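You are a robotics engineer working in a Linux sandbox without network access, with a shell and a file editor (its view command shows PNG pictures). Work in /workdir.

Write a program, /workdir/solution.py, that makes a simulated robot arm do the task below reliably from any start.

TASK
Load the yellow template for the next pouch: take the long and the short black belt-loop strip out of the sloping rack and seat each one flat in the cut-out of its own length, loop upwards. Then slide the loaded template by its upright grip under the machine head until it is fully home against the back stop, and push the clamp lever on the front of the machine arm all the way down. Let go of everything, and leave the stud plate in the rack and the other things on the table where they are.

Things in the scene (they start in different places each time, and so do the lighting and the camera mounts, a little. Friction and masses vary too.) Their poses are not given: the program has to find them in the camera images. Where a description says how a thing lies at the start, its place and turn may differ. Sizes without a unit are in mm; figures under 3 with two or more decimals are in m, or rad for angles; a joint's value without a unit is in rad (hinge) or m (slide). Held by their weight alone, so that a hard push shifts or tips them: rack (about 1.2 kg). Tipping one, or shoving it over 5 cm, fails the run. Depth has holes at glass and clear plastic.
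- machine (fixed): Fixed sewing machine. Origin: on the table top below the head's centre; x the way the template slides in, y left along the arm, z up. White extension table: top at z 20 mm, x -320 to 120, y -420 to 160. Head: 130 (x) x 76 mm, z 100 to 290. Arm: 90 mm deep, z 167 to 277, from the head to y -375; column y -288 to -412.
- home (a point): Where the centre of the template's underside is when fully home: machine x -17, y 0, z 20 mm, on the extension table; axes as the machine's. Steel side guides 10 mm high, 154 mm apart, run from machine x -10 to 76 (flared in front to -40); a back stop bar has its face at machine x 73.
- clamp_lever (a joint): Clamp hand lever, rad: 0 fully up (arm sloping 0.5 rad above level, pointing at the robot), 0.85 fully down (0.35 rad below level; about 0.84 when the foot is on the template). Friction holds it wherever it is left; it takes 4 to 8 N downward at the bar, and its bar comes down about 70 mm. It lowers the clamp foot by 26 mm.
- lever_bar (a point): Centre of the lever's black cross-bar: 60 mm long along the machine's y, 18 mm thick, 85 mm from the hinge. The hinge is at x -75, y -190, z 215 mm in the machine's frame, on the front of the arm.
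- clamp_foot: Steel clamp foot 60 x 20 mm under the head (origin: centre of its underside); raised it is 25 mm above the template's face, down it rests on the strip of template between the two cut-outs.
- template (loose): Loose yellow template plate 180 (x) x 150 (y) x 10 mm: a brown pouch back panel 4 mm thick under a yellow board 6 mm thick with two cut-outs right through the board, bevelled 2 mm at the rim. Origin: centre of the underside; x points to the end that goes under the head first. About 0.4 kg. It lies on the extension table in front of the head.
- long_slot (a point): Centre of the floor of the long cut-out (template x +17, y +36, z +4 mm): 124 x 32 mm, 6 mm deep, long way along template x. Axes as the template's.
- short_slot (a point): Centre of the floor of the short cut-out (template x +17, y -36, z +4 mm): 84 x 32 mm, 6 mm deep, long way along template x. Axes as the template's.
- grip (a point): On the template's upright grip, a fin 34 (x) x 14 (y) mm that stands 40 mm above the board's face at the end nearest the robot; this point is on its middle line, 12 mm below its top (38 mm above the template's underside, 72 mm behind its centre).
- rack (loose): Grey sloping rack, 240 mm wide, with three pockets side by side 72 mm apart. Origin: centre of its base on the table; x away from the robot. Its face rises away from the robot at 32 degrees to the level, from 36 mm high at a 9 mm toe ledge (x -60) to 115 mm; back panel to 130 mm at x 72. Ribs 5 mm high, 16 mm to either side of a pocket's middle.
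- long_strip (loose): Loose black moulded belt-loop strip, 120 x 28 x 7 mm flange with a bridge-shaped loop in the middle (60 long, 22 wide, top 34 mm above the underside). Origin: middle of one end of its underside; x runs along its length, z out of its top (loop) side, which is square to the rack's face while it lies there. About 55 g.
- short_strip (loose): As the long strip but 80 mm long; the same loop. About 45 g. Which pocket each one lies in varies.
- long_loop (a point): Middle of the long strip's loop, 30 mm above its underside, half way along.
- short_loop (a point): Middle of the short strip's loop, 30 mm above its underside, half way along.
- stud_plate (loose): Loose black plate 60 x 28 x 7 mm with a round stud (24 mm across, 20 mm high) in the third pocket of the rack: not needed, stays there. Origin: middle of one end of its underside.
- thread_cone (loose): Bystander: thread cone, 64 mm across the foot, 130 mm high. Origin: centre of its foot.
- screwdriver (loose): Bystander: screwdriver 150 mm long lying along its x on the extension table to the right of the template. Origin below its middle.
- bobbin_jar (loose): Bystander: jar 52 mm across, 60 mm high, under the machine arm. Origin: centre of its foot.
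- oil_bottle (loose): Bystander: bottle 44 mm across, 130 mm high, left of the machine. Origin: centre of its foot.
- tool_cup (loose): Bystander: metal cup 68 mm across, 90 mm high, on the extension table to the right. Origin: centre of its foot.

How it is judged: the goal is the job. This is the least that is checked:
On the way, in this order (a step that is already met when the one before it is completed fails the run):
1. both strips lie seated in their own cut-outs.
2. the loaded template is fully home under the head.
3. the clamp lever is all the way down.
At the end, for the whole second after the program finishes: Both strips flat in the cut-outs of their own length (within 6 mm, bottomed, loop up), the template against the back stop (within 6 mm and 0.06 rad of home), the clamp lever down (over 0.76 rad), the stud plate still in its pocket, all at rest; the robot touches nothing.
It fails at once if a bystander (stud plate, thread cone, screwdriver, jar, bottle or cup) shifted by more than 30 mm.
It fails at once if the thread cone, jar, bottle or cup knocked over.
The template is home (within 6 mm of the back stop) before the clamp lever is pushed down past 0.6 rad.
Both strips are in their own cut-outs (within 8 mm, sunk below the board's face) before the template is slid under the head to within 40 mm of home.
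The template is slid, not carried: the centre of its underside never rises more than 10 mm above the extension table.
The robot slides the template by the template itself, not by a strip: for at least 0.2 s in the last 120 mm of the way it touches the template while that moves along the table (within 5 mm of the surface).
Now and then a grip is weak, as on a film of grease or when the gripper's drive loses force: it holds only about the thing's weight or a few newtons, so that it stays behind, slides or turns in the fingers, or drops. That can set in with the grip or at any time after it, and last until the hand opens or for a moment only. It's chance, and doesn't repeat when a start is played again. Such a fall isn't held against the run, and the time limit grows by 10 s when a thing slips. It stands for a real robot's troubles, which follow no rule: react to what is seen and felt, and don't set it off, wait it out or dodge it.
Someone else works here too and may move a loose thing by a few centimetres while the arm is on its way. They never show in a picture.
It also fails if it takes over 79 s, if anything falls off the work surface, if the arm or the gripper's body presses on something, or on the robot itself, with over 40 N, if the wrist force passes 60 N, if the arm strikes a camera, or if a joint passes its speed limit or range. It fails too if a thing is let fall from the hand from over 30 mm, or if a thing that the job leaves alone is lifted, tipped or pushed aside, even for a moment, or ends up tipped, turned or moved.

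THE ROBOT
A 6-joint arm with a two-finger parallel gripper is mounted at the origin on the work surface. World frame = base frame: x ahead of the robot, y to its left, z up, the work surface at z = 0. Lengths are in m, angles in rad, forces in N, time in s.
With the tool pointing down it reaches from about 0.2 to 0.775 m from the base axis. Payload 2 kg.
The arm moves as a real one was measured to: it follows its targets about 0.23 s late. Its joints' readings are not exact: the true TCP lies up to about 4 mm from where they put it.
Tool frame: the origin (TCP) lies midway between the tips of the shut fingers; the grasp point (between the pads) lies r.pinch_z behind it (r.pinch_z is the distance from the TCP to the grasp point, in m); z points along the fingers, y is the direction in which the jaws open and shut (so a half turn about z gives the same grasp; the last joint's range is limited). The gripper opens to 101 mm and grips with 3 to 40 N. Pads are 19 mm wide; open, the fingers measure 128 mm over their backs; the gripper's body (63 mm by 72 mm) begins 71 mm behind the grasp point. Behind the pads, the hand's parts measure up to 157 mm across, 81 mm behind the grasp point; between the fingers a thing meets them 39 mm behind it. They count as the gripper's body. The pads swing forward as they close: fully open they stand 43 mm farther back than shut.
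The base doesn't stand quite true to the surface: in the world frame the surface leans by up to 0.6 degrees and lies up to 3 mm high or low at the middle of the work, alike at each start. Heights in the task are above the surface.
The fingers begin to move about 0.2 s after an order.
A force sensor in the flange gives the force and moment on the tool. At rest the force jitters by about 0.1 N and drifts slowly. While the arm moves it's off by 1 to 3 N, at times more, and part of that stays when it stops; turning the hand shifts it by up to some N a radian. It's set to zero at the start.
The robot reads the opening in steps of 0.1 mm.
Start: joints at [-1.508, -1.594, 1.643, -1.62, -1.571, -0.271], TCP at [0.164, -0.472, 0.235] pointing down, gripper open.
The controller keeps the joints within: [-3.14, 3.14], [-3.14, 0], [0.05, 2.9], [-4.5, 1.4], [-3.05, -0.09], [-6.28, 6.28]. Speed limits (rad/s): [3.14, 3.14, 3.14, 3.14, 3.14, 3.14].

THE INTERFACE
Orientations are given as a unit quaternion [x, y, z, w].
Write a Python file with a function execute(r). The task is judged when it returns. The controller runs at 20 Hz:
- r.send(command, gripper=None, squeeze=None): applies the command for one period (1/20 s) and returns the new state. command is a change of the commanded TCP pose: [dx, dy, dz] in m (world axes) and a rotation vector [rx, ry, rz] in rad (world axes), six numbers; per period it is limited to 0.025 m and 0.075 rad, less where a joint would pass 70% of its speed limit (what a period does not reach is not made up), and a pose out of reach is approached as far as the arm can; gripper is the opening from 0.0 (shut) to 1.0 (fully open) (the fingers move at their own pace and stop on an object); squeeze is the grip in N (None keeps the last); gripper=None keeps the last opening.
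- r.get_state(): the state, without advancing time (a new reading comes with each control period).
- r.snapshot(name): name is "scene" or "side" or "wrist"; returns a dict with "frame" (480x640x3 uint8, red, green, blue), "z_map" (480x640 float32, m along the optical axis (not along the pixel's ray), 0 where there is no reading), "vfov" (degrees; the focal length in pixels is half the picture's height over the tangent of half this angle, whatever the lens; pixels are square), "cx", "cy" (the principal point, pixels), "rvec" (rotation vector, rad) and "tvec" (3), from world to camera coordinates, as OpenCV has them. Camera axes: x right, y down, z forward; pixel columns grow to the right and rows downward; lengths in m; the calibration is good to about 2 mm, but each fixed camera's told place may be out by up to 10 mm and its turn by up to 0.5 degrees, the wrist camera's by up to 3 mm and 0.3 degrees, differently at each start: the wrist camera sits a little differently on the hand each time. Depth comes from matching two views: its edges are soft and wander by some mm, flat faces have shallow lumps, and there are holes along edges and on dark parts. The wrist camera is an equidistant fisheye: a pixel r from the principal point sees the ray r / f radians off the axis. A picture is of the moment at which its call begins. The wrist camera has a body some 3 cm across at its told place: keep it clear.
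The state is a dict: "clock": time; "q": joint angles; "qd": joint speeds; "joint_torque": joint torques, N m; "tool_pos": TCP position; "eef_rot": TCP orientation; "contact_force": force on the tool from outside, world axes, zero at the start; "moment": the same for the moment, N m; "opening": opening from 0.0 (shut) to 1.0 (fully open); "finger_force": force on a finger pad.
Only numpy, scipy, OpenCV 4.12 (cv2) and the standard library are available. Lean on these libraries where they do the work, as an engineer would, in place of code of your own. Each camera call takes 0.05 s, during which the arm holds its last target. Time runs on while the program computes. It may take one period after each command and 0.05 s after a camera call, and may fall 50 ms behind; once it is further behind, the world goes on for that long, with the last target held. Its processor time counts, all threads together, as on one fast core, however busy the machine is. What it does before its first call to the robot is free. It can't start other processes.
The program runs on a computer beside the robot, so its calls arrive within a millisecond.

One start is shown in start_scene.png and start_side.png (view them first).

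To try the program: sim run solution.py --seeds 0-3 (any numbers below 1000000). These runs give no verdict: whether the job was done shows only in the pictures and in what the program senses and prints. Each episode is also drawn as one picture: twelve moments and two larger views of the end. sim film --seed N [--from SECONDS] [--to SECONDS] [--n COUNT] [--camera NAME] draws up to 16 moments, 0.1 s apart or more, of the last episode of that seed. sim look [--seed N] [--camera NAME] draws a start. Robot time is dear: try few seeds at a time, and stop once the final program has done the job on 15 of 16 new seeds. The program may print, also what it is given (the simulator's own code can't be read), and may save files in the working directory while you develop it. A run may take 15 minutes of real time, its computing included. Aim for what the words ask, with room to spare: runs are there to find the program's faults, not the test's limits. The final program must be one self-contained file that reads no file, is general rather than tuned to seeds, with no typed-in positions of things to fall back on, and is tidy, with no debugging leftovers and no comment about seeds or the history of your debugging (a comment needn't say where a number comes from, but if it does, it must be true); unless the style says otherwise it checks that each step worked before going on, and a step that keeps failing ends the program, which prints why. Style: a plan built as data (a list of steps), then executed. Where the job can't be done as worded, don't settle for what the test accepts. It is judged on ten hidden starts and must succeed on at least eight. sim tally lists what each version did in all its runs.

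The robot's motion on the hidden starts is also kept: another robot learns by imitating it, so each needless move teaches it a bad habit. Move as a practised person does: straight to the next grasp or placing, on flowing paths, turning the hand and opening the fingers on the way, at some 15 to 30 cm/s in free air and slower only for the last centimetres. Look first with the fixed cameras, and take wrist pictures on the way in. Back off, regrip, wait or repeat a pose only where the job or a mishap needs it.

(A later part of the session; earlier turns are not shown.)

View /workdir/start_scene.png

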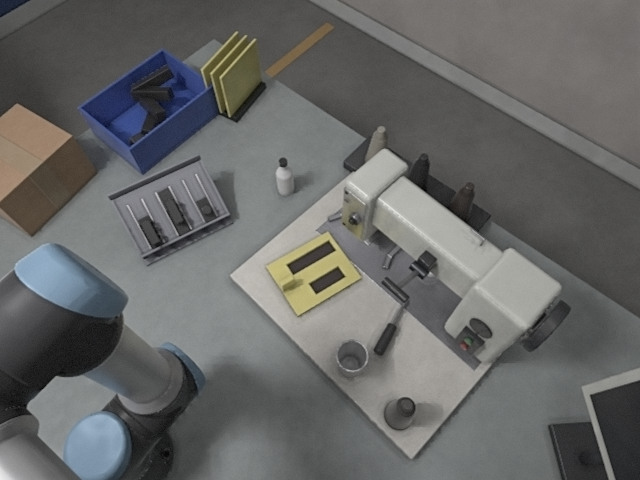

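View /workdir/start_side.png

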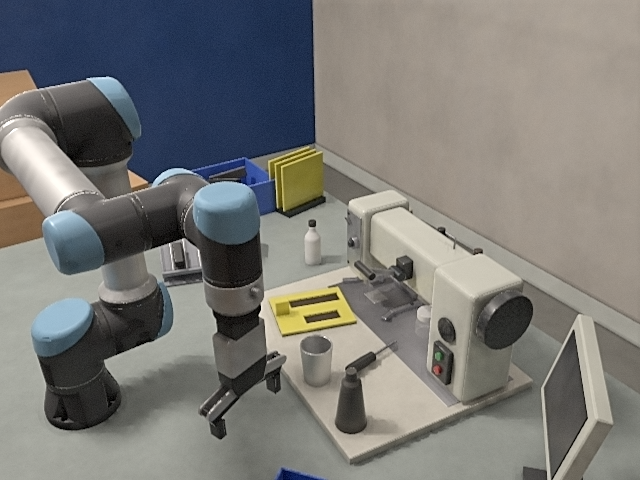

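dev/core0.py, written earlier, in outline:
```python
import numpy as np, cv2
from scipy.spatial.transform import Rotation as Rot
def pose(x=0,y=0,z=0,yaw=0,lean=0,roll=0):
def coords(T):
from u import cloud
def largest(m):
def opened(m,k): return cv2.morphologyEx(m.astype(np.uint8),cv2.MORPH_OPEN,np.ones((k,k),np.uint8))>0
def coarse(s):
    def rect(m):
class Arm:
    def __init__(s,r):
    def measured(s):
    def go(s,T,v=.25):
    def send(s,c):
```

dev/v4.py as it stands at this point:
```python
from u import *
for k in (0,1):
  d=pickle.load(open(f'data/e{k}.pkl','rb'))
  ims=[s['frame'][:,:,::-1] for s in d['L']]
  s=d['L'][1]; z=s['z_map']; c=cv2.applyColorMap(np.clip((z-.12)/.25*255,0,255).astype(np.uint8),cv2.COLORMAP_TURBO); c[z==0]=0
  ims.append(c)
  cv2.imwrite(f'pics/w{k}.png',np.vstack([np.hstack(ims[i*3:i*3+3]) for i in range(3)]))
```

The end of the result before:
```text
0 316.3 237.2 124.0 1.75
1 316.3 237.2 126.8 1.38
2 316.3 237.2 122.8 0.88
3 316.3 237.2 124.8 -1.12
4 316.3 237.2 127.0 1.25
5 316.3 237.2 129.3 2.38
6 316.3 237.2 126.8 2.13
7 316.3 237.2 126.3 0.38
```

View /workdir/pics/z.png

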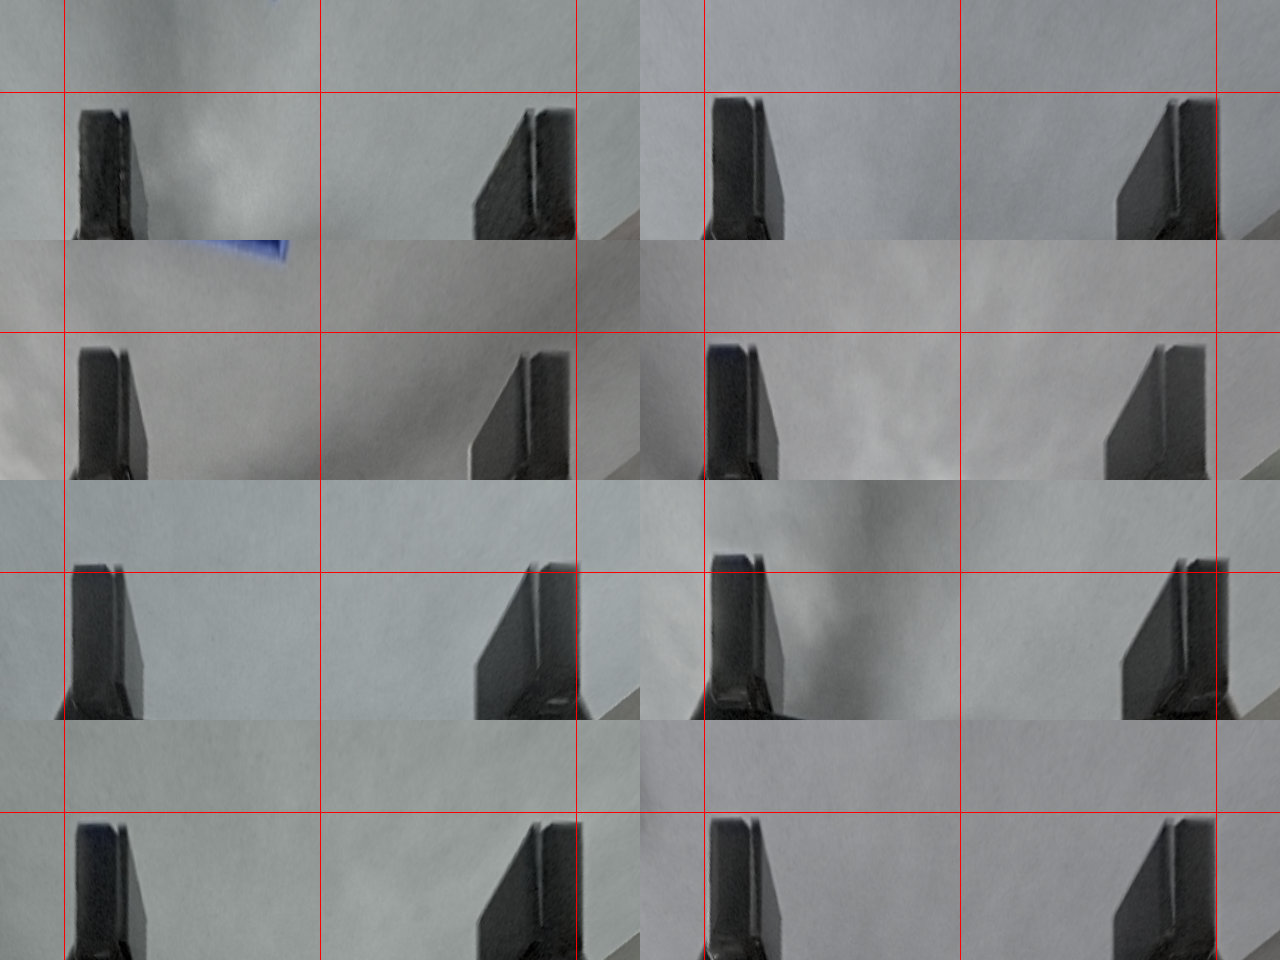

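```bash
cd /workdir; cat > dev/p1.py <<'E'
import functools

import cv2
import numpy as np
from scipy import ndimage
from scipy.optimize import least_squares
from scipy.spatial.transform import Rotation

cv2.setNumThreads(1)

# ---------------------------------------------------------------- geometry

def pose(x=0.0, y=0.0, z=0.0, yaw=0.0, lean=0.0, roll=0.0):
    """A 4x4 frame. A positive lean tips its z axis backwards and its x axis up."""
    frame = np.eye(4)
    frame[:3, :3] = Rotation.from_euler("ZYX", [yaw, -lean, roll]).as_matrix()
    frame[:3, 3] = x, y, z
    return frame


def coords(frame):
    """The six arguments of pose() that give this frame."""
    yaw, pitch, roll = Rotation.from_matrix(frame[:3, :3]).as_euler("ZYX")
    return np.r_[frame[:3, 3], yaw, -pitch, roll]


def offset(frame, other):
    """The coordinates of `other` as seen from `frame`."""
    return coords(np.linalg.inv(frame) @ other)


def to_world(frame, points):
    return points @ frame[:3, :3].T + frame[:3, 3]


def to_local(frame, points):
    return (points - frame[:3, 3]) @ frame[:3, :3]


def grid(xs, ys, z):
    x, y = np.meshgrid(xs, ys, indexing="ij")
    return np.dstack([x, y, np.full_like(x, z)])


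def plane_frame(points, frame, bands):
    """Shift and tilt `frame` so that its xy plane fits the points near it."""
    local = to_local(frame, points)
    design = np.c_[local[:, :2], np.ones(len(local))]
    plane = np.zeros(3)
    for band in bands:
        near = np.abs(design @ plane - local[:, 2]) < band
        if near.sum() < 100:
            return None
        plane = np.linalg.lstsq(design[near], local[near, 2], rcond=None)[0]
    return frame @ pose(z=plane[2], lean=np.arctan(plane[0]), roll=np.arctan(plane[1]))


def blobs(mask, min_area):
    """The connected parts of a mask, largest first."""
    _, labels, stats, _ = cv2.connectedComponentsWithStats(mask.astype(np.uint8))
    areas = stats[1:, cv2.CC_STAT_AREA]
    return [labels == i + 1 for i in np.argsort(-areas) if areas[i] >= min_area]


def despeckle(mask, size=3):
    return cv2.morphologyEx(mask.astype(np.uint8), cv2.MORPH_OPEN, np.ones((size, size), np.uint8)) > 0

# ---------------------------------------------------------------- cameras

class View:
    """One colour and depth picture, placed in the world."""

    def __init__(self, shot, fisheye):
        self.rgb = shot["frame"]
        self.fisheye = fisheye
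        self.focal = self.rgb.shape[0] / 2 / np.tan(np.radians(shot["vfov"]) / 2)
        self.centre = np.array([shot["cx"], shot["cy"]])
        depth = shot["z_map"]
        depth = np.where(depth > 0, depth, cv2.medianBlur(depth, 3))
        self.depth = np.where(depth > 0, depth, np.float32(np.nan))
        self.frame = np.eye(4)
        self.frame[:3, :3] = cv2.Rodrigues(np.asarray(shot["rvec"], float))[0].T
        self.frame[:3, 3] = -self.frame[:3, :3] @ shot["tvec"]

    @property
    def eye(self):
        return self.frame[:3, 3]

    @functools.cached_property
    def brightness(self):
        grey = cv2.cvtColor(self.rgb, cv2.COLOR_RGB2GRAY).astype(np.float32)
        return cv2.GaussianBlur(grey, (0, 0), 0.8)

    @functools.cached_property
    def yellowness(self):
        red, green, blue = cv2.split(cv2.GaussianBlur(self.rgb, (0, 0), 0.8).astype(np.float32))
        return np.minimum(red, green) - blue

    def read(self, image, points):
        """The image's values where a 2-D array of world points appears; NaN outside it."""
        local = to_local(self.frame, points)
        if self.fisheye:
            radius = np.hypot(local[..., 0], local[..., 1]) + 1e-9
            scale = np.arctan2(radius, local[..., 2]) / radius
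        else:
            scale = 1 / local[..., 2]
        pixels = local[..., :2] * (self.focal * scale)[..., None] + self.centre
        return cv2.remap(image, pixels.astype(np.float32), None, cv2.INTER_LINEAR, borderValue=np.nan)

    def surface(self, points):
        """The surface points seen in the direction of the given ones; NaN where there is no depth."""
        ratio = self.read(self.depth, points) / to_local(self.frame, points)[..., 2]
        return self.eye + (points - self.eye) * ratio[..., None]

    def cloud(self, step=1):
        """World points for every step-th pixel; NaN where there is no depth."""
        rays = pixel_rays(self.depth.shape, step, self.focal, *self.centre, self.fisheye)
        return to_world(self.frame, rays * self.depth[::step, ::step, None])


@functools.lru_cache
def pixel_rays(shape, step, focal, cx, cy, fisheye):
    u, v = np.meshgrid((np.arange(0, shape[1], step) - cx) / focal, (np.arange(0, shape[0], step) - cy) / focal)
    radius = np.hypot(u, v) + 1e-9
    stretch = np.tan(radius) / radius if fisheye else 1.0
    return np.dstack([u * stretch, v * stretch, np.ones_like(u)])
E
cat > dev/t1.py <<'E'
from p1 import *
import pickle,time
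def edge(a,b,out,step=.006):
    a,b=np.array(a,float),np.array(b,float); n=max(int(np.linalg.norm(b-a)/step),3); u=(np.arange(n)+.5)/n
    t=(b-a)/np.linalg.norm(b-a)
    return np.stack([a+u[:,None]*(b-a),np.tile(out,(n,1)),np.tile(t,(n,1))],1)
def edge_planes(view,T,E,image,reach,contrast,clear=.012):
    p,o,t=E[:,0],E[:,1],E[:,2]; s=np.arange(-reach-.001,reach+.00101,.0005)
    prof=view.read(image,to_world(T,p[:,None]+s[:,None]*o[:,None]))
    fall=np.nan_to_num(prof[:,:-2]-prof[:,2:]); k=fall[:,1:-1].argmax(1)+1; i=np.arange(len(k))
    a,b,c=fall[i,k-1],fall[i,k],fall[i,k+1]
    sh=s[k+1]+.00025*np.clip((a-c)/np.minimum(a-2*b+c,-1e-6),-2,2)
    f=p+sh[:,None]*o
    W=to_world(T,f[:,None]+np.array([-.002,.002])[:,None]*o[:,None])
    gap=np.linalg.norm(view.surface(W)-view.eye,axis=2)-np.linalg.norm(W-view.eye,axis=2)
    ok=(b>contrast)&(gap>-clear).all(1)&(b>=a)&(b>=c)
    n=np.cross(f-to_local(T,view.eye),t); n/=np.linalg.norm(n,axis=1,keepdims=True)
    return p[ok],n[ok],((f-p)*n).sum(1)[ok]
def face_planes(view,T,G,reach):
    seen=to_local(T,view.surface(to_world(T,G))).reshape(-1,3); d=seen[:,2]-G[...,2].ravel(); ok=np.abs(d)<reach
    p=seen[ok]; p[:,2]-=d[ok]
    return p,np.tile([0,0,1.],(ok.sum(),1)),d[ok]
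def solve(T,parts,sig,scale=.001):
    p,n,d=(np.concatenate(x) for x in zip(*parts)); J=np.c_[n,np.cross(p,n)]*sig/scale
    J=np.vstack([J,np.eye(6)]); d=np.r_[d/scale,np.zeros(6)]
    x=least_squares(lambda x:J@x-d,np.zeros(6),lambda x:J.copy(),loss='cauchy',ftol=1e-4).x
    r=(J@x-d)[:-6]; x=x*sig; D=np.eye(4); D[:3,:3]=Rotation.from_rotvec(x[3:]).as_matrix(); D[:3,3]=x[:3]
    return T@D,r
def rim(cx,cy,hx,hy,eye,hole):
    E=[]
    for o in np.array([[1,0,0],[-1,0,0],[0,1,0],[0,-1,0]],float):
        mid=np.array([cx,cy,0])+o*[hx,hy,0]; half=np.abs(o[[1,0,2]])*[hx-.004,hy-.004,0]; out=-o if hole else o
        mid[2]=.004 if (eye-mid)@out>0 else (.008 if hole else .01)
        E.append(edge(mid-half,mid+half,out))
    return np.concatenate(E)
if __name__=='__main__':
  for k in (0,1):
    d=pickle.load(open(f'data/e{k}.pkl','rb'))
    for s in d['L'][3:]:
      v=View(s,True); o=[]
      for usedepth,holes in ((1,1),(0,1),(1,0),(1,2)):
        T=d['T']; t0=time.time()
        for reach in (.02,.008,.003,.002):
            eye=to_local(T,v.eye); E=[rim(0,0,.09,.075,eye,0)] if holes<2 else []
            if holes and (reach<.01 or holes==2): E+=[rim(.017,.036,.062,.016,eye,1),rim(.017,-.036,.042,.016,eye,1)]
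            parts=[edge_planes(v,T,np.concatenate(E),v.yellowness,reach,3)]
            if usedepth: parts.append(face_planes(v,T,grid(np.linspace(-.08,.08,17),[-.064,0,.064],.01),.008))
            T,r=solve(T,parts,np.array([.02,.02,.01,.005,.005,.1]),max(reach/4,.0006))
        o.append(offset(d['T'],T)); 
        print(k,s['name'],usedepth,holes,(o[-1]*1000).round(1),len(r),np.median(np.abs(r)).round(2)*.6,round(time.time()-t0,3))
      for img in ('b',):
        M=d['M']
        for nm,a,b,out in (('front',(-.32,-.3,.02),(-.32,.15,.02),(-1,0,0)),('frontlow',(-.32,-.3,.0),(-.32,.15,.0),(-1,0,0)),('left',(-.31,.16,.02),(0,.16,.02),(0,1,0)),('steel',(-.095,-.25,.02),(-.095,-.1,.02),(1,0,0))):
            E=edge(a,b,out); M2=M.copy(); M2[2,3]=T[2,3]-.02
            ss=np.arange(-.025,.025,.0005); W=to_world(M2,E[:,0][:,None]+ss[:,None]*E[:,1][:,None])
            pr=v.read(v.brightness,W); g=pr[:,:-2]-pr[:,2:]; ok=np.isfinite(g).all(1)
            hh=to_local(M2,v.surface(W))[...,2]; 
            if ok.sum()>5: print('     ',nm,ok.sum(),np.percentile(ss[1+g[ok].argmax(1)]*1000,[25,50,75]).round(1),np.median(g[ok].max(1)).round(),'depth',np.median(ss[(np.nan_to_num(hh[ok],nan=.02)<.01).argmax(1)]*1000).round(1), 'cam',to_local(M2,v.eye).round(2))
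E
PYTHONPATH=dev python3 dev/t1.py
```

```text
Traceback (most recent call last):
  File "/workdir/dev/t1.py", line 1, in <module>
    from p1 import *
  File "/workdir/dev/p1.py", line 3, in <module>
    import cv2
ModuleNotFoundError: No module named 'cv2'
```

```bash
cd /workdir; python3 dev/t1.py
```

```text
0 t140 1 1 [12.2  4.5  5.4 11.  11.1 -7.9] 204 0.318 0.019
0 t140 0 1 [11.8  4.5  6.3 10.5  3.5 -8.4] 157 0.23399999999999999 0.007
0 t140 1 0 [12.2  4.3  5.4  9.7  9.  -6.6] 134 0.276 0.007
0 t140 1 2 [11.9  4.7  5.4 14.  15.7 -7.1] 116 0.294 0.007
      left 51 [4.5 5.  6. ] 26.0 depth 5.0 cam [-0.31  0.02  0.31]
      steel 25 [24. 24. 24.] 14.0 depth -25.0 cam [-0.31  0.02  0.31]
0 t70 1 1 [11.9  5.   5.  11.5 12.2 -9.2] 179 0.222 0.012
0 t70 0 1 [11.8  5.   5.4 12.   9.8 -9.5] 142 0.168 0.008
0 t70 1 0 [12.   4.8  5.  10.1  9.8 -8. ] 118 0.15 0.007
0 t70 1 2 [11.8  5.2  4.9 14.9 15.5 -8.8] 99 0.24 0.007
      left 51 [-3.5  5.   6. ] 29.0 depth 5.0 cam [-0.26  0.03  0.25]
      steel 23 [24. 24. 24.] 17.0 depth -25.0 cam [-0.26  0.03  0.25]
0 g70 1 1 [10.6  3.6  7.5 10.6 10.8 -3.8] 162 0.264 0.013
0 g70 0 1 [ 9.8  3.6  8.2 11.3 10.4 -5.3] 128 0.21 0.009
0 g70 1 0 [10.4  3.4  7.3  8.   8.4 -4.1] 110 0.22799999999999998 0.007
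0 g70 1 2 [11.5  3.7  7.4 11.3 10.5 -4.5] 83 0.282 0.009
      front 60 [-8.  -8.  -7.5] 17.0 depth -3.5 cam [-0.43 -0.03  0.2 ]
      frontlow 62 [-21.5 -21.  -20.5] 15.0 depth -16.0 cam [-0.43 -0.03  0.2 ]
      left 51 [2.5 3.5 4.5] 17.0 depth 3.0 cam [-0.43 -0.03  0.2 ]
      steel 25 [23.5 24.  24. ] 10.0 depth -25.0 cam [-0.43 -0.03  0.2 ]
0 l0 1 1 [12.9  2.9  5.  13.6  8.3 -4.3] 210 0.414 0.014
0 l0 0 1 [13.3  3.   4.4 13.4 11.7 -3.6] 166 0.39 0.007
0 l0 1 0 [13.   2.7  5.1 11.4  7.3 -7.2] 135 0.336 0.007
0 l0 1 2 [12.6  3.3  5.1 13.3 14.1 -1. ] 118 0.636 0.007
      front 74 [-12.5 -12.  -12. ] 18.0 depth -11.0 cam [-0.38 -0.12  0.43]
      frontlow 74 [-16.  -15.5 -15.5] 17.0 depth -14.5 cam [-0.38 -0.12  0.43]
      left 51 [3.  4.  4.5] 16.0 depth 3.5 cam [-0.38 -0.12  0.43]
      steel 25 [24. 24. 24.] 6.0 depth -25.0 cam [-0.38 -0.12  0.43]
0 l1 1 1 [ 13.2   3.6   3.1  11.8  12.3 -13.5] 225 0.534 0.013
0 l1 0 1 [ 13.4   4.1   2.2  10.9  18.2 -13.4] 173 0.528 0.008
0 l1 1 0 [ 13.3   3.8   3.1  12.7  10.9 -16.2] 150 0.40800000000000003 0.007
0 l1 1 2 [13.   3.4  3.1  9.  12.8 -6.2] 122 0.564 0.007
      front 31 [-13.5 -13.5 -13. ] 16.0 depth -13.0 cam [-0.28 -0.21  0.47]
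      frontlow 33 [-12.5 -12.  -11.5] 16.0 depth -11.5 cam [-0.28 -0.21  0.47]
      left 51 [3.  3.5 4.5] 14.0 depth 4.0 cam [-0.28 -0.21  0.47]
      steel 25 [24. 24. 24.] 9.0 depth -25.0 cam [-0.28 -0.21  0.47]
1 t140 1 1 [-1.  -1.   6.1 15.3  9.7 -2.5] 211 0.288 0.013
1 t140 0 1 [-0.8 -1.   5.6 15.1 11.6 -4.1] 164 0.27 0.007
1 t140 1 0 [-0.9 -1.1  6.  14.4  8.2 -1.8] 138 0.222 0.006
1 t140 1 2 [-1.5 -0.8  6.1 15.8 12.6 -4. ] 120 0.34199999999999997 0.007
      front 30 [-0.5  0.   0. ] 36.0 depth 0.0 cam [-0.32  0.02  0.31]
      frontlow 33 [-0.5 -0.5 -0.5] 34.0 depth -0.5 cam [-0.32  0.02  0.31]
      left 51 [-4.  -3.5 -2. ] 28.0 depth -3.0 cam [-0.32  0.02  0.31]
      steel 25 [11.5 11.5 12. ] 22.0 depth -25.0 cam [-0.32  0.02  0.31]
1 t70 1 1 [-1.1 -0.7  5.1 16.5 13.  -4.4] 187 0.252 0.013
1 t70 0 1 [-1.1 -0.7  5.  16.4 13.4 -5.7] 149 0.222 0.007
1 t70 1 0 [-1.  -0.8  5.1 14.9 10.8 -3.2] 119 0.126 0.006
1 t70 1 2 [-1.5 -0.5  5.3 18.  15.9 -3. ] 106 0.402 0.007
      front 8 [-1. -1. -1.] 31.0 depth -0.7 cam [-0.28  0.02  0.25]
      frontlow 13 [2.5 2.5 2.5] 30.0 depth 2.5 cam [-0.28  0.02  0.25]
      left 51 [-4.  -3.5 -2.2] 32.0 depth -3.5 cam [-0.28  0.02  0.25]
      steel 25 [11.5 12.  12. ] 25.0 depth -25.0 cam [-0.28  0.02  0.25]
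1 g70 1 1 [-2.8 -2.   7.7 16.5 12.4 -2.9] 175 0.288 0.013
1 g70 0 1 [-2.7 -2.   7.6 15.8 12.7 -3.3] 139 0.258 0.008
1 g70 1 0 [-2.9 -2.   7.6 16.4 11.6 -3.1] 115 0.24 0.008
1 g70 1 2 [-2.9 -2.   7.9 16.6 13.5 -0.7] 95 0.414 0.008
      front 66 [13.5 14.5 15.5] 16.0 depth 9.5 cam [-0.46 -0.01  0.2 ]
      frontlow 69 [0.  1.5 2. ] 15.0 depth -4.0 cam [-0.46 -0.01  0.2 ]
      left 51 [-5.5 -4.5 -3.2] 22.0 depth -4.0 cam [-0.46 -0.01  0.2 ]
      steel 25 [10.  11.5 12.5] 16.0 depth -25.0 cam [-0.46 -0.01  0.2 ]
1 l0 1 1 [-0.8 -2.   6.4 14.5 11.3 -6.8] 214 0.46799999999999997 0.013
1 l0 0 1 [ 0.3 -1.4  4.  13.9 16.2 -0.9] 168 0.42 0.008
1 l0 1 0 [-0.5 -2.1  6.3 15.  10.5 -8.8] 140 0.40800000000000003 0.007
1 l0 1 2 [-1.  -1.8  6.5 13.5 13.9 -3.1] 121 0.576 0.007
      front 74 [1.  2.  2.5] 19.0 depth 1.5 cam [-0.38 -0.12  0.42]
      frontlow 74 [-1.9 -1.  -0.5] 18.0 depth -1.5 cam [-0.38 -0.12  0.42]
      left 51 [-6.  -5.  -3.7] 19.0 depth -5.5 cam [-0.38 -0.12  0.42]
      steel 25 [11.5 11.5 11.5] 15.0 depth -25.0 cam [-0.38 -0.12  0.42]
1 l1 1 1 [ -0.3  -1.8   5.2  13.3   9.6 -12.3] 215 0.49799999999999994 0.013
1 l1 0 1 [ -0.   -1.2   3.8  10.5  21.3 -19.3] 161 0.432 0.008
1 l1 1 0 [ -0.1  -1.9   5.2  14.5   8.  -16.7] 146 0.474 0.007
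1 l1 1 2 [-0.4 -1.9  5.2 13.  11.7 -4.7] 116 0.48 0.006
      front 30 [-1.  -0.5 -0.5] 27.0 depth -1.5 cam [-0.28 -0.21  0.47]
      frontlow 32 [1.  1.  1.5] 25.0 depth 0.5 cam [-0.28 -0.21  0.47]
      left 51 [-6. -5. -4.] 17.0 depth -4.5 cam [-0.28 -0.21  0.47]
      steel 25 [12.5 12.5 12.5] 13.0 depth -25.0 cam [-0.28 -0.21  0.47]
```

```bash
cd /workdir; cat > dev/t2.py <<'E'
from p1 import *
import pickle
from core0 import coarse
np.set_printoptions(linewidth=200,suppress=True)
d=pickle.load(open('data/e1.pkl','rb')); M=d['M']@pose(-.001,-.004,.005)
for s in d['L'][6:]:
    P=to_local(M,View(s,True).cloud()).reshape(-1,3); P=P[np.isfinite(P[:,0])]
    for z in np.arange(.04,.3,.02):
        q=P[(np.abs(P[:,1])<.04)&(np.abs(P[:,2]-z)<.01)&(P[:,0]>-.13)]
        b=P[(np.abs(P[:,1]+.19)<.04)&(np.abs(P[:,2]-z)<.01)&(P[:,0]>-.18)]
        print(round(z,2),len(q) and np.percentile(q[:,0],1).round(3),len(b) and np.percentile(b[:,0],[1,50]).round(3))
for k in range(8):
    s=pickle.load(open(f'data/s{k}.pkl','rb'))['scene']; M,T,K=coarse(s); v=View(s,False); P=v.cloud(2).reshape(-1,3); P=P[np.isfinite(P[:,0])]
    tb=plane_frame(P[np.hypot(P[:,0],P[:,1])<.8],pose(z=np.median(P[np.abs(P[:,2])<.02,2])),(.008,.005,.003)); v.frame=np.linalg.inv(tb)@v.frame
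    F=K@pose(-.06,0,.036,lean=np.radians(32))
    P=v.cloud(1).reshape(-1,3); L=to_local(M,P); b=L[(L[:,1]>.165)&(L[:,1]<.3)&(L[:,0]>-.15)&(L[:,0]<.1)&(L[:,2]>.118)]
    print(k,'bottle',np.median(b,0).round(3), 'rack',offset(M,K)[:4].round(3))
    for y in (-.072,0,.072):
        G=grid(np.arange(0,.121,.01),y+np.array([-.005,0,.005]),.034)
        print('  ',(np.nanmean(to_local(F,v.surface(to_world(F,G)))[...,2],1)*1000).round())
E
python3 dev/t2.py 2>&1 | grep -v -i warn
```

```text
  return _methods._mean(a, axis=axis, dtype=dtype,
  ret = um.true_divide(
0.04 -0.129 [-0.179 -0.14 ]
0.06 -0.113 [-0.163  0.067]
0.08 -0.087 [0.006 0.02 ]
0.1 0.001 [0.026 0.03 ]
0.12 -0.119 0
0.14 0.013 0
0.16 -0.066 [-0.033 -0.024]
0.18 -0.084 [-0.052 -0.046]
0.2 0 [-0.075 -0.046]
0.22 -0.12 [-0.109 -0.062]
0.24 0 [-0.159 -0.061]
0.26 0 [-0.163 -0.146]
0.28 0 [-0.052 -0.032]
0.04 -0.129 [-0.179 -0.144]
0.06 -0.036 [-0.068 -0.061]
0.08 -0.046 [-0.081 -0.078]
0.1 -0.061 [-0.09  -0.084]
0.12 -0.068 [-0.099 -0.084]
0.14 -0.069 [-0.11  -0.103]
0.16 -0.069 [-0.12  -0.115]
0.18 -0.081 [-0.129 -0.095]
0.2 -0.087 [-0.141 -0.048]
0.22 -0.08 [-0.15  -0.046]
0.24 -0.076 [-0.16  -0.048]
0.26 -0.071 [-0.162 -0.156]
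0.28 -0.069 [-0.168 -0.048]
0 bottle [-0.009  0.226  0.12 ] rack [-0.133  0.384  0.     1.025]
   [ 5. 26. 34. 34. 36. 32. 31. 16.  3. -1. -1. -2. -2.]
   [ 5.  7. 19. 22.  6.  2. -1. -4. -4. -5. -2. -4. -3.]
   [ 6.  4.  3. 12. 33. 32. 32. 31. 24.  6.  5.  4. -4.]
1 bottle [0.054 0.292 0.125] rack [-0.122  0.33   0.     0.992]
   [-18.   1.   1.   3.  23.  30.  27.  25.  24.  23.   6.   4.   5.]
   [-4.  8. 12. 25. 11.  6.  1.  1.  1. -2. -2. -5. -6.]
   [ 6. 21. 29. 30. 26. 24. 27. 18.  3. -1.  0. -1.  1.]
2 bottle [-0.02   0.256  0.122] rack [-0.158  0.384  0.     1.073]
   [-2.  1.  3. 14. 20.  8.  2. -2. -2. -1. -0. -0. -0.]
   [ 0.  4.  4.  9. 25. 31. 33. 32. 30. 19.  9.  6.  0.]
   [ 4. 17. 27. 26. 29. 34. 34. 14.  4.  3.  3.  3.  5.]
3 bottle [-0.025  0.225  0.123] rack [-0.215  0.438  0.     1.123]
   [ 7. 11. 24. 27. 13.  3. -5. -2.  0. -2.  1. -2.  0.]
   [ 9. 11. 12. 29. 34. 33. 31. 30. 27. 10.  9.  5.  1.]
   [ 7. 21. 29. 32. 28. 29. 30. 12.  1.  1. -1. -3. -3.]
4 bottle [-0.045  0.278  0.123] rack [-0.243  0.37   0.     1.128]
   [ 4.  7. 16. 22. 14.  4.  0. -1. -1. -1. -3. -3. -6.]
   [ 6. 10. 16. 33. 32. 31. 29. 31. 31. 16.  8.  6.  1.]
   [ 8. 28. 35. 32. 33. 31. 29. 11.  2.  0. -1. -2.  2.]
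5 bottle [-0.064  0.255  0.123] rack [-0.223  0.344  0.     0.994]
   [-2. 18. 24. 26. 29. 27. 28. 15.  5.  2.  0. -0. -3.]
   [ 6.  7. 14. 26. 14.  6.  3.  0. -0. -1. -1.  0. -0.]
   [ 9.  7. 11. 25. 34. 34. 34. 34. 29. 16.  8.  7.  4.]
6 bottle [nan nan nan] rack [-0.286  0.461  0.     1.424]
   [ 0.  5.  4. 11. 23. 24. 22. 26. 25. 21.  8.  4. -1.]
   [ 6.  8. 18. 16. 10.  2. -1.  1.  0. -1. -1. -3. -0.]
   [ 3. 11. 24. 27. 28. 33. 29.  9. -1.  0.  2.  2.  4.]
7 bottle [-0.046  0.206  0.124] rack [-0.211  0.388  0.     0.973]
   [ 2.  7.  7. 13. 29. 30. 31. 28. 26. 19.  3.  5.  1.]
   [ 4. 15. 32. 33. 30. 31. 31. 26.  8. -3. -4. -3. -2.]
   [ 5.  5. 11. 23. 17.  6.  4.  2.  1.  1.  3.  1.  0.]
```

```bash
cd /workdir; cat > dev/p2.py <<'E'

# ---------------------------------------------------------------- model fitting

def edge(start, end, outward, spacing=0.006):
    """Samples along a model edge: rows of (point, outward direction, direction along it)."""
    start, end = np.asarray(start, float), np.asarray(end, float)
    length = np.linalg.norm(end - start)
    count = max(int(length / spacing), 5)
    points = np.linspace(start, end, count)
    return np.stack(np.broadcast_arrays(points, outward, (end - start) / length), axis=1)


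def outline(centre, half, eye, top, bottom, hole=False, spacing=0.006):
    """A block's or a hole's silhouette: a side that faces the eye ends at `bottom`, others at `top`."""
    edges = []
    for side in np.array([[1.0, 0, 0], [-1, 0, 0], [0, 1, 0], [0, -1, 0]]):
        middle = np.r_[centre + side[:2] * half, 0]
        span = np.r_[np.abs(side[1::-1]) * (np.asarray(half) - 0.004), 0]
        outward = -side if hole else side
        middle[2] = bottom if (eye - middle) @ outward > 0 else top
        edges.append(edge(middle - span, middle + span, outward, spacing))
    return np.concatenate(edges)


def edge_gaps(view, frame, edges, signal, contrast, reach):
    """Find where `signal` drops across each edge sample. Returns (points, normals, gaps)."""
    point, outward, along = edges.transpose(1, 0, 2)
    steps = np.arange(-reach - 0.002, reach + 0.00201, 0.0005)
    profile = signal(to_world(frame, point[:, None] + steps[:, None] * outward[:, None]))
    drop = np.nan_to_num(profile[:, :-4] - profile[:, 4:])
    peak = drop[:, 2:-2].argmax(axis=1) + 2
    before, best, after = (drop[np.arange(len(peak)), peak + i] for i in (-2, 0, 2))
    shift = steps[peak + 2] + 0.0005 * (before - after) / np.minimum(before - 2 * best + after, -1e-9)
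    found = point + np.clip(shift, -reach, reach)[:, None] * outward
    flanks = to_world(frame, found[:, None] + np.array([[-0.002], [0.002]]) * outward[:, None])
    hidden = (view.overshoot(flanks) < -0.015).any(axis=1)
    good = (best > contrast) & (best >= before) & (best >= after) & ~hidden
    normal = np.cross(found - to_local(frame, view.eye), along)
    normal /= np.linalg.norm(normal, axis=1, keepdims=True)
    return point[good], normal[good], ((found - point) * normal).sum(axis=1)[good]


def face_gaps(view, frame, samples, reach, normal=(0.0, 0.0, 1.0)):
    """Measure how far the seen surface stands off a model face. Returns (points, normals, gaps)."""
    seen = to_local(frame, view.surface(to_world(frame, samples))).reshape(-1, 3)
    gap = (seen - samples.reshape(-1, 3)) @ normal
    good = np.abs(gap) < reach
    return (seen - gap[:, None] * normal)[good], np.tile(normal, (good.sum(), 1)), gap[good]


def fit(frame, measure, freedom, reaches):
    """Move `frame` to close the gaps that measure(frame, reach) finds, with ever shorter reach.

    `freedom` is the expected error along and about each of the frame's axes.
    Returns the frame and the number of samples that agree with it.
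    """
    for reach in reaches:
        point, normal, gap = (np.concatenate(part) for part in zip(*measure(frame, reach)))
        noise = max(reach / 4, 0.0006)
        design = np.vstack([np.c_[normal, np.cross(point, normal)] * freedom / noise, np.eye(6)])
        wanted = np.r_[gap / noise, np.zeros(6)]
        result = least_squares(lambda x: design @ x - wanted, np.zeros(6), lambda x: design.copy(),
                               loss="cauchy", ftol=1e-3, max_nfev=12)
        step = result.x * freedom
        move = pose(*step[:3])
        move[:3, :3] = cv2.Rodrigues(step[3:])[0]
        frame = frame @ move
    return frame, int((np.abs(result.fun[:-6]) * noise < 0.0015).sum())


def search(frame, evidence, pattern, size, span, yaws, cell):
    """Slide and turn a flat pattern over the frame's xy plane. Returns the best frame and its score.

    evidence(points) and pattern(x, y) are +1 on the thing, -1 off it and 0 where they cannot tell.
    """
    radius = int(size / cell)
    xs, ys = (np.arange(-int(s / cell) - radius, int(s / cell) + radius + 1) * cell for s in span)
    picture = evidence(grid(xs, ys, 0.0)).astype(np.float32)
    ticks = np.arange(-radius, radius + 1) * cell
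    x, y = np.meshgrid(ticks, ticks, indexing="ij")
    best = -np.inf, frame
    for yaw in yaws:
        cos, sin = np.cos(yaw), np.sin(yaw)
        kernel = pattern(cos * x + sin * y, cos * y - sin * x).astype(np.float32)
        scores = cv2.matchTemplate(picture, kernel / np.abs(kernel).sum(), cv2.TM_CCORR)
        _, score, _, (column, row) = cv2.minMaxLoc(scores)
        if score > best[0]:
            best = score, frame @ pose(xs[row + radius], ys[column + radius], yaw=yaw)
    return best[1], best[0]


def inside(x, y, half, margin=0.0):
    return (np.abs(x) < half[0] + margin) & (np.abs(y) < half[1] + margin)

# ---------------------------------------------------------------- finding things

def wrist_camera_error(view, hand):
    """The shift, in the hand's frame, that makes the camera see the open fingers where they are."""
    ys, zs = np.arange(-0.075, 0.075, 0.00025), np.arange(0.03, 0.062, 0.00025)
    plane = np.roll(grid(ys, zs, -FINGER_HALF_DEPTH), 1, axis=2)
    picture = view.read(view.brightness, to_world(hand, plane))
    slope = np.gradient(picture[:, zs > 0.052].mean(axis=1))
    right = ys[np.where(ys < -0.056, slope, 0).argmin()]
    left = ys[np.where(ys > 0.056, slope, 0).argmax()]
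    fingers = (np.abs(ys - right - 0.006) < 0.003) | (np.abs(ys - left + 0.006) < 0.003)
    tips = zs[np.gradient(picture[fingers].mean(axis=0)).argmin()]
    eye = to_local(hand, view.eye)
    seen = np.array([-FINGER_HALF_DEPTH, (left + right) / 2, tips])
    error = np.array([-FINGER_HALF_DEPTH, 0, OPEN_SETBACK]) - eye - (seen - eye) * OPEN_SPAN / (left - right)
    return error if np.abs(error).max() < 0.006 else np.zeros(3)


def level(view):
    """Correct a fixed camera's pose so that it sees the work surface at z = 0."""
    points = view.cloud(4).reshape(-1, 3)
    points = points[(np.abs(points[:, 2]) < 0.025) & (np.hypot(points[:, 0], points[:, 1]) < 0.8)]
    surface = plane_frame(points, pose(z=np.median(points[:, 2])), (0.008, 0.005, 0.003))
    view.frame = np.linalg.inv(surface) @ view.frame


def spot_plate(view, mask, height):
    """The largest level patch of the mask: its points and its rectangle's frame, x roughly ahead."""
    cloud = view.cloud()
    patches = blobs(despeckle(mask & (np.abs(cloud[..., 2] - height) < 0.01), 5), 500)
    if not patches:
        return None, None
    points = cloud[patches[0]]
    (x, y), _, angle = cv2.minAreaRect(points[:, :2].astype(np.float32))
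    return points, pose(x, y, yaw=(np.radians(angle) + np.pi / 4) % (np.pi / 2) - np.pi / 4)


def spot_machine(view):
    """The machine's rough pose, from the front left corner of its extension table."""
    points, frame = spot_plate(view, True, TABLE_TOP + 0.002)
    if frame is None:
        return None
    local = to_local(frame, points)
    return frame @ pose(np.percentile(local[:, 0], 0.2) - TABLE_FRONT, np.percentile(local[:, 1], 99.8) - TABLE_LEFT)


def find_machine(view, guess, reaches=(0.022, 0.008, 0.004)):
    """Fit the front and left edges of the extension table; None unless both are well seen."""
    counts = []

    def measure(frame, reach):
        def height(points):
            return np.clip(to_local(frame, view.surface(points))[..., 2], 0, TABLE_TOP)

        eye = to_local(frame, view.eye)
        front_z = TABLE_TOP / 2 if eye[0] < TABLE_FRONT else TABLE_TOP
        left_z = TABLE_TOP / 2 if eye[1] > TABLE_LEFT else TABLE_TOP
        edges = (edge((TABLE_FRONT, -0.3, front_z), (TABLE_FRONT, TABLE_LEFT - 0.01, front_z), (-1, 0, 0)),
                 edge((TABLE_FRONT + 0.01, TABLE_LEFT, left_z), (0, TABLE_LEFT, left_z), (0, 1, 0)))
        gaps = [edge_gaps(view, frame, e, height, 0.002, reach) for e in edges]
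        counts[:] = [len(gap[2]) for gap in gaps]
        top = grid(np.linspace(TABLE_FRONT + 0.015, -0.06, 9), np.linspace(-0.2, TABLE_LEFT - 0.015, 12), TABLE_TOP)
        return gaps + [face_gaps(view, frame, top, min(reach, 0.008))]

    frame, support = fit(guess, measure, [0.02, 0.02, 0.01, 0.01, 0.01, 0.02], reaches)
    return frame if min(counts) >= 25 and support >= 80 else None


def find_template(view, guess, loaded=()):
    """Search for the yellow board round a guess and fit it; None if it is not well seen."""
    def evidence(points):
        points = to_world(guess, points + [0, 0, BOARD_TOP])
        overshoot = view.overshoot(points)
        yellow = view.read(view.yellowness, points) > 0.16 * view.read(view.brightness, points)
        return np.where(yellow, 1, -1) * (overshoot > -0.025)

    def pattern(x, y):
        board = inside(x, y, BOARD_HALF)
        for strip in STRIPS:
            board &= ~inside(x - strip.slot[0], y - strip.slot[1], strip.half, SLOT_PLAY)
        return 2.0 * board - inside(x, y, BOARD_HALF, 0.012)

    def measure(frame, reach):
        eye = to_local(frame, view.eye)
        edges = [outline((0, 0), BOARD_HALF, eye, BOARD_TOP, SLOT_FLOOR)]
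        edges += [outline(strip.slot, strip.half + SLOT_PLAY, eye, BOARD_TOP - BEVEL, SLOT_FLOOR, hole=True)
                  for strip in STRIPS if strip not in loaded]
        face = grid(np.linspace(-0.08, 0.08, 17), [-0.064, 0.0, 0.064], BOARD_TOP)
        return [edge_gaps(view, frame, np.concatenate(edges), functools.partial(view.read, view.yellowness), 5, reach),
                face_gaps(view, frame, face, 1.5 * reach)]

    frame, score = search(guess, evidence, pattern, 0.135, (0.07, 0.07), np.linspace(-0.36, 0.36, 13), 0.004)
    if score < 0.3:
        return None
    frame, support = fit(frame, measure, [0.02, 0.02, 0.01, 0.005, 0.005, 0.1], (0.01, 0.004, 0.002))
    return frame if support >= 60 else None


def find_rack_face(view, near=None):
    """The frame of the rack's sloping face: origin at the middle of its toe, x up the slope."""
    cloud = view.cloud(2).astype(np.float32)
    known = np.isfinite(cloud[..., 2])
    blur = 2.0 if view.fisheye else 1.0
    weight = cv2.GaussianBlur(known.astype(np.float32), (0, 0), blur)
    smooth = cv2.GaussianBlur(np.nan_to_num(cloud), (0, 0), blur) / np.maximum(weight, 1e-3)[..., None]
    normal = np.cross(np.gradient(smooth, axis=0), np.gradient(smooth, axis=1))
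    normal /= np.linalg.norm(normal, axis=2, keepdims=True) + 1e-12
    slope = np.arccos(np.clip(normal[..., 2], -1, 1))
    region = known if near is None else np.linalg.norm(cloud[..., :2] - near[:2, 3], axis=2) < 0.24
    sloping = region & (np.abs(slope - RACK_SLOPE) < 0.2) & (cloud[..., 2] > 0.03) & (cloud[..., 2] < 0.125)
    patches = blobs(despeckle(sloping, 2), 200)
    if not patches:
        return None
    points, normal = cloud[patches[0]], np.median(normal[patches[0]], axis=0)
    face = pose(*np.median(points, axis=0), np.arctan2(-normal[1], -normal[0]), RACK_SLOPE)
    face = face @ pose(z=np.median(to_local(face, points)[:, 2]))
    around = cloud[(np.linalg.norm(cloud - face[:3, 3], axis=2) < 0.13) & (cloud[..., 2] > 0.03)]
    face = plane_frame(around, face, (0.005, 0.003, 0.002))
    if face is None:
        return None
    ground = cloud[..., 2][region & (np.abs(cloud[..., 2]) < 0.012) & (slope < 0.2)]
    if len(ground) < 100:
        return None
    middle = np.percentile(to_local(face, points)[:, 1], [1, 99]).mean()
    face = face @ pose(y=middle)
    return face @ pose(x=(np.median(ground) + RACK_TOE - face[2, 3]) / face[2, 0])


def sort_pockets(view, face):
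    """Each strip's rough pose: the stud is the least bulky, and the long loop sits highest."""
    xs = np.arange(0.005, 0.11, 0.003)
    pockets = []
    for y in (-POCKET_PITCH, 0, POCKET_PITCH):
        probes = to_world(face, grid(xs, y + np.linspace(-0.006, 0.006, 5), LOOP_TOP))
        bulk = np.nan_to_num(to_local(face, view.surface(probes))[..., 2] - 0.012).clip(0).sum(axis=1) + 1e-9
        pockets.append((bulk.sum(), np.average(xs, weights=bulk), y))
    loops = sorted(sorted(pockets)[1:], key=lambda pocket: pocket[1])
    return {strip: face @ pose(strip.half[0], y) for strip, (_, _, y) in zip((SHORT, LONG), loops)}


def find_loop(view, ground, span, yaws):
    """Search for the loop of an upright strip on the frame's xy plane. Returns its frame and score."""
    def evidence(points):
        height = to_local(ground, view.surface(to_world(ground, points + [0, 0, LOOP_TOP])))[..., 2] - LOOP_TOP
        return 1.0 * (np.abs(height) < 0.006) - 1.0 * (height < -0.008)

    def pattern(x, y):
        return 2.0 * inside(x, y, LOOP_HALF) - inside(x, y, LOOP_HALF, 0.007)

    return search(ground, evidence, pattern, 0.042, span, yaws, 0.0015)
E
cat > dev/p0.py <<'E'
FINGER_HALF_DEPTH=.0068; OPEN_SETBACK=.043; OPEN_SPAN=.128
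TABLE_TOP=.02; TABLE_FRONT=-.32; TABLE_LEFT=.16; BOARD_TOP=.01; BOARD_HALF=(.09,.075); SLOT_PLAY=.002; SLOT_FLOOR=.004; BEVEL=.002
RACK_SLOPE=np.radians(32); RACK_TOE=.036; POCKET_PITCH=.072; LOOP_TOP=.034; LOOP_HALF=(.03,.011)
class Strip:
    def __init__(s,n,h,sl): s.name=n; s.half=np.array(h); s.slot=np.array(sl)
SHORT=Strip('short',(.04,.014),(.017,-.036)); LONG=Strip('long',(.06,.014),(.017,.036)); STRIPS=(SHORT,LONG)
E
python3 - <<'E'
s=open('dev/p1.py').read()
s=s.replace('''    def cloud(self''','''    def overshoot(self, points):
        """How far beyond the given points the seen surface lies: negative where they are hidden."""
        return self.read(self.depth, points) - to_local(self.frame, points)[..., 2]

    def cloud(self''')
open('dev/p1.py','w').write(s)
E
cat dev/p1.py dev/p0.py dev/p2.py > dev/per.py
cat > dev/t3.py <<'E'
from per import *
import pickle,time
np.set_printoptions(linewidth=200,suppress=True)
def c(T): return None if T is None else (coords(T)*1000).round(1)
def scene(s):
    t0=time.time(); v=View(s,False); level(v); M=find_machine(v,spot_machine(v)); _,g=spot_plate(v,v.yellowness>.16*v.brightness,.03); T=find_template(v,g@pose(z=.02)); F=find_rack_face(v); S=sort_pockets(v,F)
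    print('M',c(M),'T',c(T),'F',c(F),[round(offset(F,S[x])[1],3) for x in STRIPS],round(time.time()-t0,3)); return M,T,F,S
for k in range(8):
    d=pickle.load(open(f'data/s{k}.pkl','rb')); scene(d['scene'])
    H=np.eye(4); H[:3,:3]=Rotation.from_quat(d['state']['eef_rot']).as_matrix()@np.diag([-1,1,-1]); H[:3,3]=d['state']['tool_pos']
    print('   cam',(wrist_camera_error(View(d['wrist'],True),H)*1000).round(1))
for k in (0,1):
    d=pickle.load(open(f'data/e{k}.pkl','rb')); M,T,F,S=scene(d['scene'])
    for s in d['L'][:3]:
        t0=time.time(); v=View(s,True); f=find_rack_face(v,F); t1=time.time()
        o=[find_loop(v,f@pose(x.half[0]),(.01,.11),np.linspace(-.1,.1,3)) for x in STRIPS]
        print(s['name'],c(f),[(c(a)[:4],round(b,2),round(offset(f,a)[0],3)) for a,b in o],round(t1-t0,3),round(time.time()-t1,3))
    for s in d['L'][3:]:
        t0=time.time(); v=View(s,True); t=find_template(v,T); t1=time.time(); m=find_machine(v,M)
        print(s['name'],c(t),c(m),m is not None and (offset(m,t)*1000).round(1),round(t1-t0,3),round(time.time()-t1,3))
E
python3 dev/t3.py
```

```text
M [715.6 -94.9  -0.1 -80.1  -1.2   4.5] T [560.1 -54.   19.5  41.6  -1.1  -7.2] F [582.7 246.9  35.7 956.2 551.2  -5.4] [np.float64(-0.072), np.float64(0.072)] 0.125
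   cam [-1.5 -2.5 -0.2]
M [677.1 -94.9   0.6  10.6   4.5  -2.8] T [ 492.8  -99.1   20.  -170.8   -8.4  -14.3] F [ 526.2  179.3   35.8 1005.2  550.7    3.5] [np.float64(0.072), np.float64(-0.072)] 0.074
   cam [ 0.3 -1.7 -0. ]
M [708.7 -46.9   0.8 -64.9   2.2  -0.6] T [ 544.6  -21.5   20.  -314.4    6.8   -9.3] F [543.8 297.6  36.  969.7 548.   23.2] [np.float64(0.072), np.float64(0.0)] 0.076
   cam [-2.3 -1.9  1.1]
Traceback (most recent call last):
  File "/workdir/dev/t3.py", line 9, in <module>
    d=pickle.load(open(f'data/s{k}.pkl','rb')); scene(d['scene'])
                                                ~~~~~^^^^^^^^^^^^
  File "/workdir/dev/t3.py", line 6, in scene
    t0=time.time(); v=View(s,False); level(v); M=find_machine(v,spot_machine(v)); _,g=spot_plate(v,v.yellowness>.16*v.brightness,.03); T=find_template(v,g@pose(z=.02)); F=find_rack_face(v); S=sort_pockets(v,F)
                                                                                                                                                                                                ~~~~~~~~~~~~^^^^^
  File "/workdir/dev/per.py", line 364, in sort_pockets
    probes = to_world(face, grid(xs, y + np.linspace(-0.006, 0.006, 5), LOOP_TOP))
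  File "/workdir/dev/per.py", line 33, in to_world
    return points @ frame[:3, :3].T + frame[:3, 3]
                    ~~~~~^^^^^^^^
TypeError: 'NoneType' object is not subscriptable
```

```bash
cd /workdir; python3 - <<'E'
s=open('dev/p2.py').read()
a=s.index('    sloping = region'); b=s.index('def sort_pockets')
s=s[:a]+'''    red, _, blue = cv2.split(view.rgb[::2, ::2].astype(np.float32))
    grey = region & (np.abs(blue - red) < 0.3 * blue) & (cloud[..., 2] > 0.03) & (cloud[..., 2] < 0.125)
    patches = blobs(despeckle(grey & (np.abs(slope - RACK_SLOPE) < 0.2)), 150)
    ground = cloud[..., 2][region & (np.abs(cloud[..., 2]) < 0.012) & (slope < 0.2)]
    if not patches or len(ground) < 100:
        return None
    points, normal = cloud[patches[0]], np.median(normal[patches[0]], axis=0)
    face = pose(*np.median(points, axis=0), np.arctan2(-normal[1], -normal[0]), RACK_SLOPE)
    face = face @ pose(z=np.median(to_local(face, points)[:, 2]))
    face = plane_frame(cloud[grey & (np.linalg.norm(cloud - face[:3, 3], axis=2) < 0.13)], face, (0.005, 0.003, 0.003))
    if face is None:
        return None
    local = to_local(face, cloud)
    on_face = blobs(despeckle(grey & (np.abs(local[..., 2] - 0.002) < 0.007)), 150)
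    if not on_face:
        return None
    face = face @ pose(y=np.percentile(local[on_face[0]][:, 1], [1, 99]).mean())
    return face @ pose(x=(np.median(ground) + RACK_TOE - face[2, 3]) / face[2, 0])


'''+s[b:]
open('dev/p2.py','w').write(s)
E
cat dev/p1.py dev/p0.py dev/p2.py > dev/per.py;python3 dev/t3.py
```

```text
M [715.6 -94.9  -0.1 -80.1  -1.2   4.5] T [560.1 -54.   19.5  41.6  -1.1  -7.2] F [583.  246.4  35.7 988.  549.5 -14.6] [np.float64(-0.072), np.float64(0.072)] 0.095
   cam [-1.5 -2.5 -0.2]
M [677.1 -94.9   0.6  10.6   4.5  -2.8] T [ 492.8  -99.1   20.  -170.8   -8.4  -14.3] F [ 528.5  177.3   35.8 1050.1  546.7  -14.1] [np.float64(0.072), np.float64(-0.072)] 0.077
   cam [ 0.3 -1.7 -0. ]
M [708.7 -46.9   0.8 -64.9   2.2  -0.6] T [ 544.6  -21.5   20.  -314.4    6.8   -9.3] F [ 544.1  296.1   36.  1017.2  541.8   10.8] [np.float64(0.072), np.float64(-0.0)] 0.075
   cam [-2.3 -1.9  1.1]
M [725.7 -36.3  -0.4  68.7  -4.1   1.2] T [551.  -49.5  18.7  24.1   9.2   3.2] F [ 460.1  330.6   35.6 1187.8  547.8    1. ] [np.float64(0.072), np.float64(-0.0)] 0.076
   cam [-1.   0.5  0. ]
M [718.2 -73.5   3.  -67.3  14.3  -8.2] T [ 551.4  -65.8   17.8 -245.9  -20.7  -17.4] F [ 477.1  254.7   35.7 1091.1  544.7   -8.6] [np.float64(0.072), np.float64(0.0)] 0.077
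   cam [ 0.5 -1.5  3.2]
M [725.  -46.9  -1.3 -25.9  -0.5  -3.3] T [ 540.3  -48.1   17.2 -282.    -1.7   -7.6] F [ 478.5  245.7   35.5 1026.1  535.6  -13.5] [np.float64(-0.072), np.float64(0.072)] 0.076
   cam [ 2.  -2.   2.1]
M [714.2 -97.6   0.8 -12.2   5.5  -2.9] T [ 564.2  -84.4   18.1 -110.5   -6.2   -7.1] F [ 413.6  308.1   35.9 1366.9  548.9   20.2] [np.float64(0.072), np.float64(-0.072)] 0.087
   cam [ 0.3 -2.4 -1.5]
M [717.1 -37.    1.4 -47.6   0.3   0.3] T [541.1  -4.2  20.3 136.7  -9.6   2.5] F [486.8 314.1  35.9 913.8 535.1   1.2] [np.float64(0.0), np.float64(-0.072)] 0.089
   cam [ 0.2 -0.8 -0. ]
M [715.6 -94.9  -0.1 -80.1  -1.2   4.5] T [560.1 -54.   19.5  41.6  -1.1  -7.2] F [583.  246.4  35.7 988.  549.5 -14.6] [np.float64(-0.072), np.float64(0.072)] 0.078
r160 [587.  256.4  40.6 921.8 555.7  -4.5] [(array([664.8, 239.8,  62. , 921.8]), 0.9, np.float64(0.04)), (array([561.8, 339.7,  72. , 804.2]), 0.86, np.float64(0.06))] 0.02 0.006
r100 [586.6 257.1  40.6 915.9 556.7  -1.9] [(array([664.4, 240.2,  61.8, 915.9]), 0.89, np.float64(0.04)), (array([560.2, 338.5,  70.6, 915.9]), 0.66, np.float64(0.057))] 0.019 0.005
r60 [586.7 257.7  40.6 904.5 558.4   4.8] [(array([663.2, 240.9,  61.5, 904.5]), 0.91, np.float64(0.04)), (array([669. , 248.2,  67.3, 904.5]), 0.65, np.float64(0.051))] 0.019 0.006
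t140 [574.7 -50.7  25.4  47.6  11.4  -8.7] [728.5 -89.6   8.2 -82.9  14.8  -6.3] [-156.2   25.9   19.7  130.5   -2.5   -0.5] 0.023 0.007
t70 [574.3 -50.2  25.   48.2  13.2  -9.8] None False 0.024 0.008
g70 [573.  -51.6  27.6  47.9  10.2  -4.5] [723.7 -90.5   9.5 -82.9  11.2  -5.9] [-153.2   26.1   20.   130.7   -0.1    2.8] 0.024 0.007
l0 [575.6 -52.3  25.   50.    9.5  -4.5] [729.2 -91.1   7.9 -82.9  15.1  -7.5] [-156.    25.8   19.7  132.9   -4.4    4.9] 0.023 0.007
l1 [575.8 -51.7  23.1  47.2  12.4 -12.8] [729.7 -90.3   5.1 -82.2  10.3  -6.9] [-156.4   25.8   19.9  129.3    3.2   -4.6] 0.022 0.007
M [725.7 -36.3  -0.4  68.7  -4.1   1.2] T [551.  -49.5  18.7  24.1   9.2   3.2] F [ 460.1  330.6   35.6 1187.8  547.8    1. ] [np.float64(0.072), np.float64(-0.0)] 0.072
r160 [ 459.4  328.9   41.1 1179.1  555.2   -7.8] [(array([ 406.8,  386.4,   60.9, 1179.1]), 0.89, np.float64(0.039)), (array([ 479.7,  374.3,   71.9, 1179.1]), 0.85, np.float64(0.059))] 0.018 0.005
r100 [ 459.4  329.3   40.8 1174.2  555.9   -4.7] [(array([ 406.6,  385.7,   60. , 1174.2]), 0.9, np.float64(0.037)), (array([ 478.6,  375.2,   71.6, 1174.2]), 0.87, np.float64(0.059))] 0.019 0.005
r60 [ 459.4  330.    40.5 1160.3  557.9    2.5] [(array([ 406.8,  385.6,   59.5, 1160.3]), 0.9, np.float64(0.035)), (array([ 478.7,  374.3,   70.7, 1278.1]), 0.88, np.float64(0.057))] 0.019 0.005
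t140 [551.2 -52.6  26.   19.3   9.2  -2.7] [726.1 -37.5   8.9  69.   14.3  -6.7] [-175.3   -3.2   19.6  -49.7   -5.4    3.3] 0.02 0.007
t70 [551.1 -52.3  25.1  19.8  13.8  -3.7] None False 0.02 0.006
g70 [549.4 -53.6  27.7  20.1  11.3  -2.3] [720.7 -37.8  10.3  74.2  12.6  -2.2] [-171.8   -3.1   19.6  -54.1   -1.4   -0.7] 0.022 0.007
l0 [551.5 -53.6  26.3  19.3  11.1  -7.2] [726.4 -40.    8.9  68.2  12.1  -4.9] [-175.2   -1.7   19.5  -48.8   -1.2   -2.9] 0.021 0.006
l1 [552.  -53.4  25.2  17.7  11.1 -13.4] [728.1 -39.4   7.4  66.4  11.4  -6.4] [-176.4   -2.5   19.8  -48.7   -0.7   -7.6] 0.02 0.006
```

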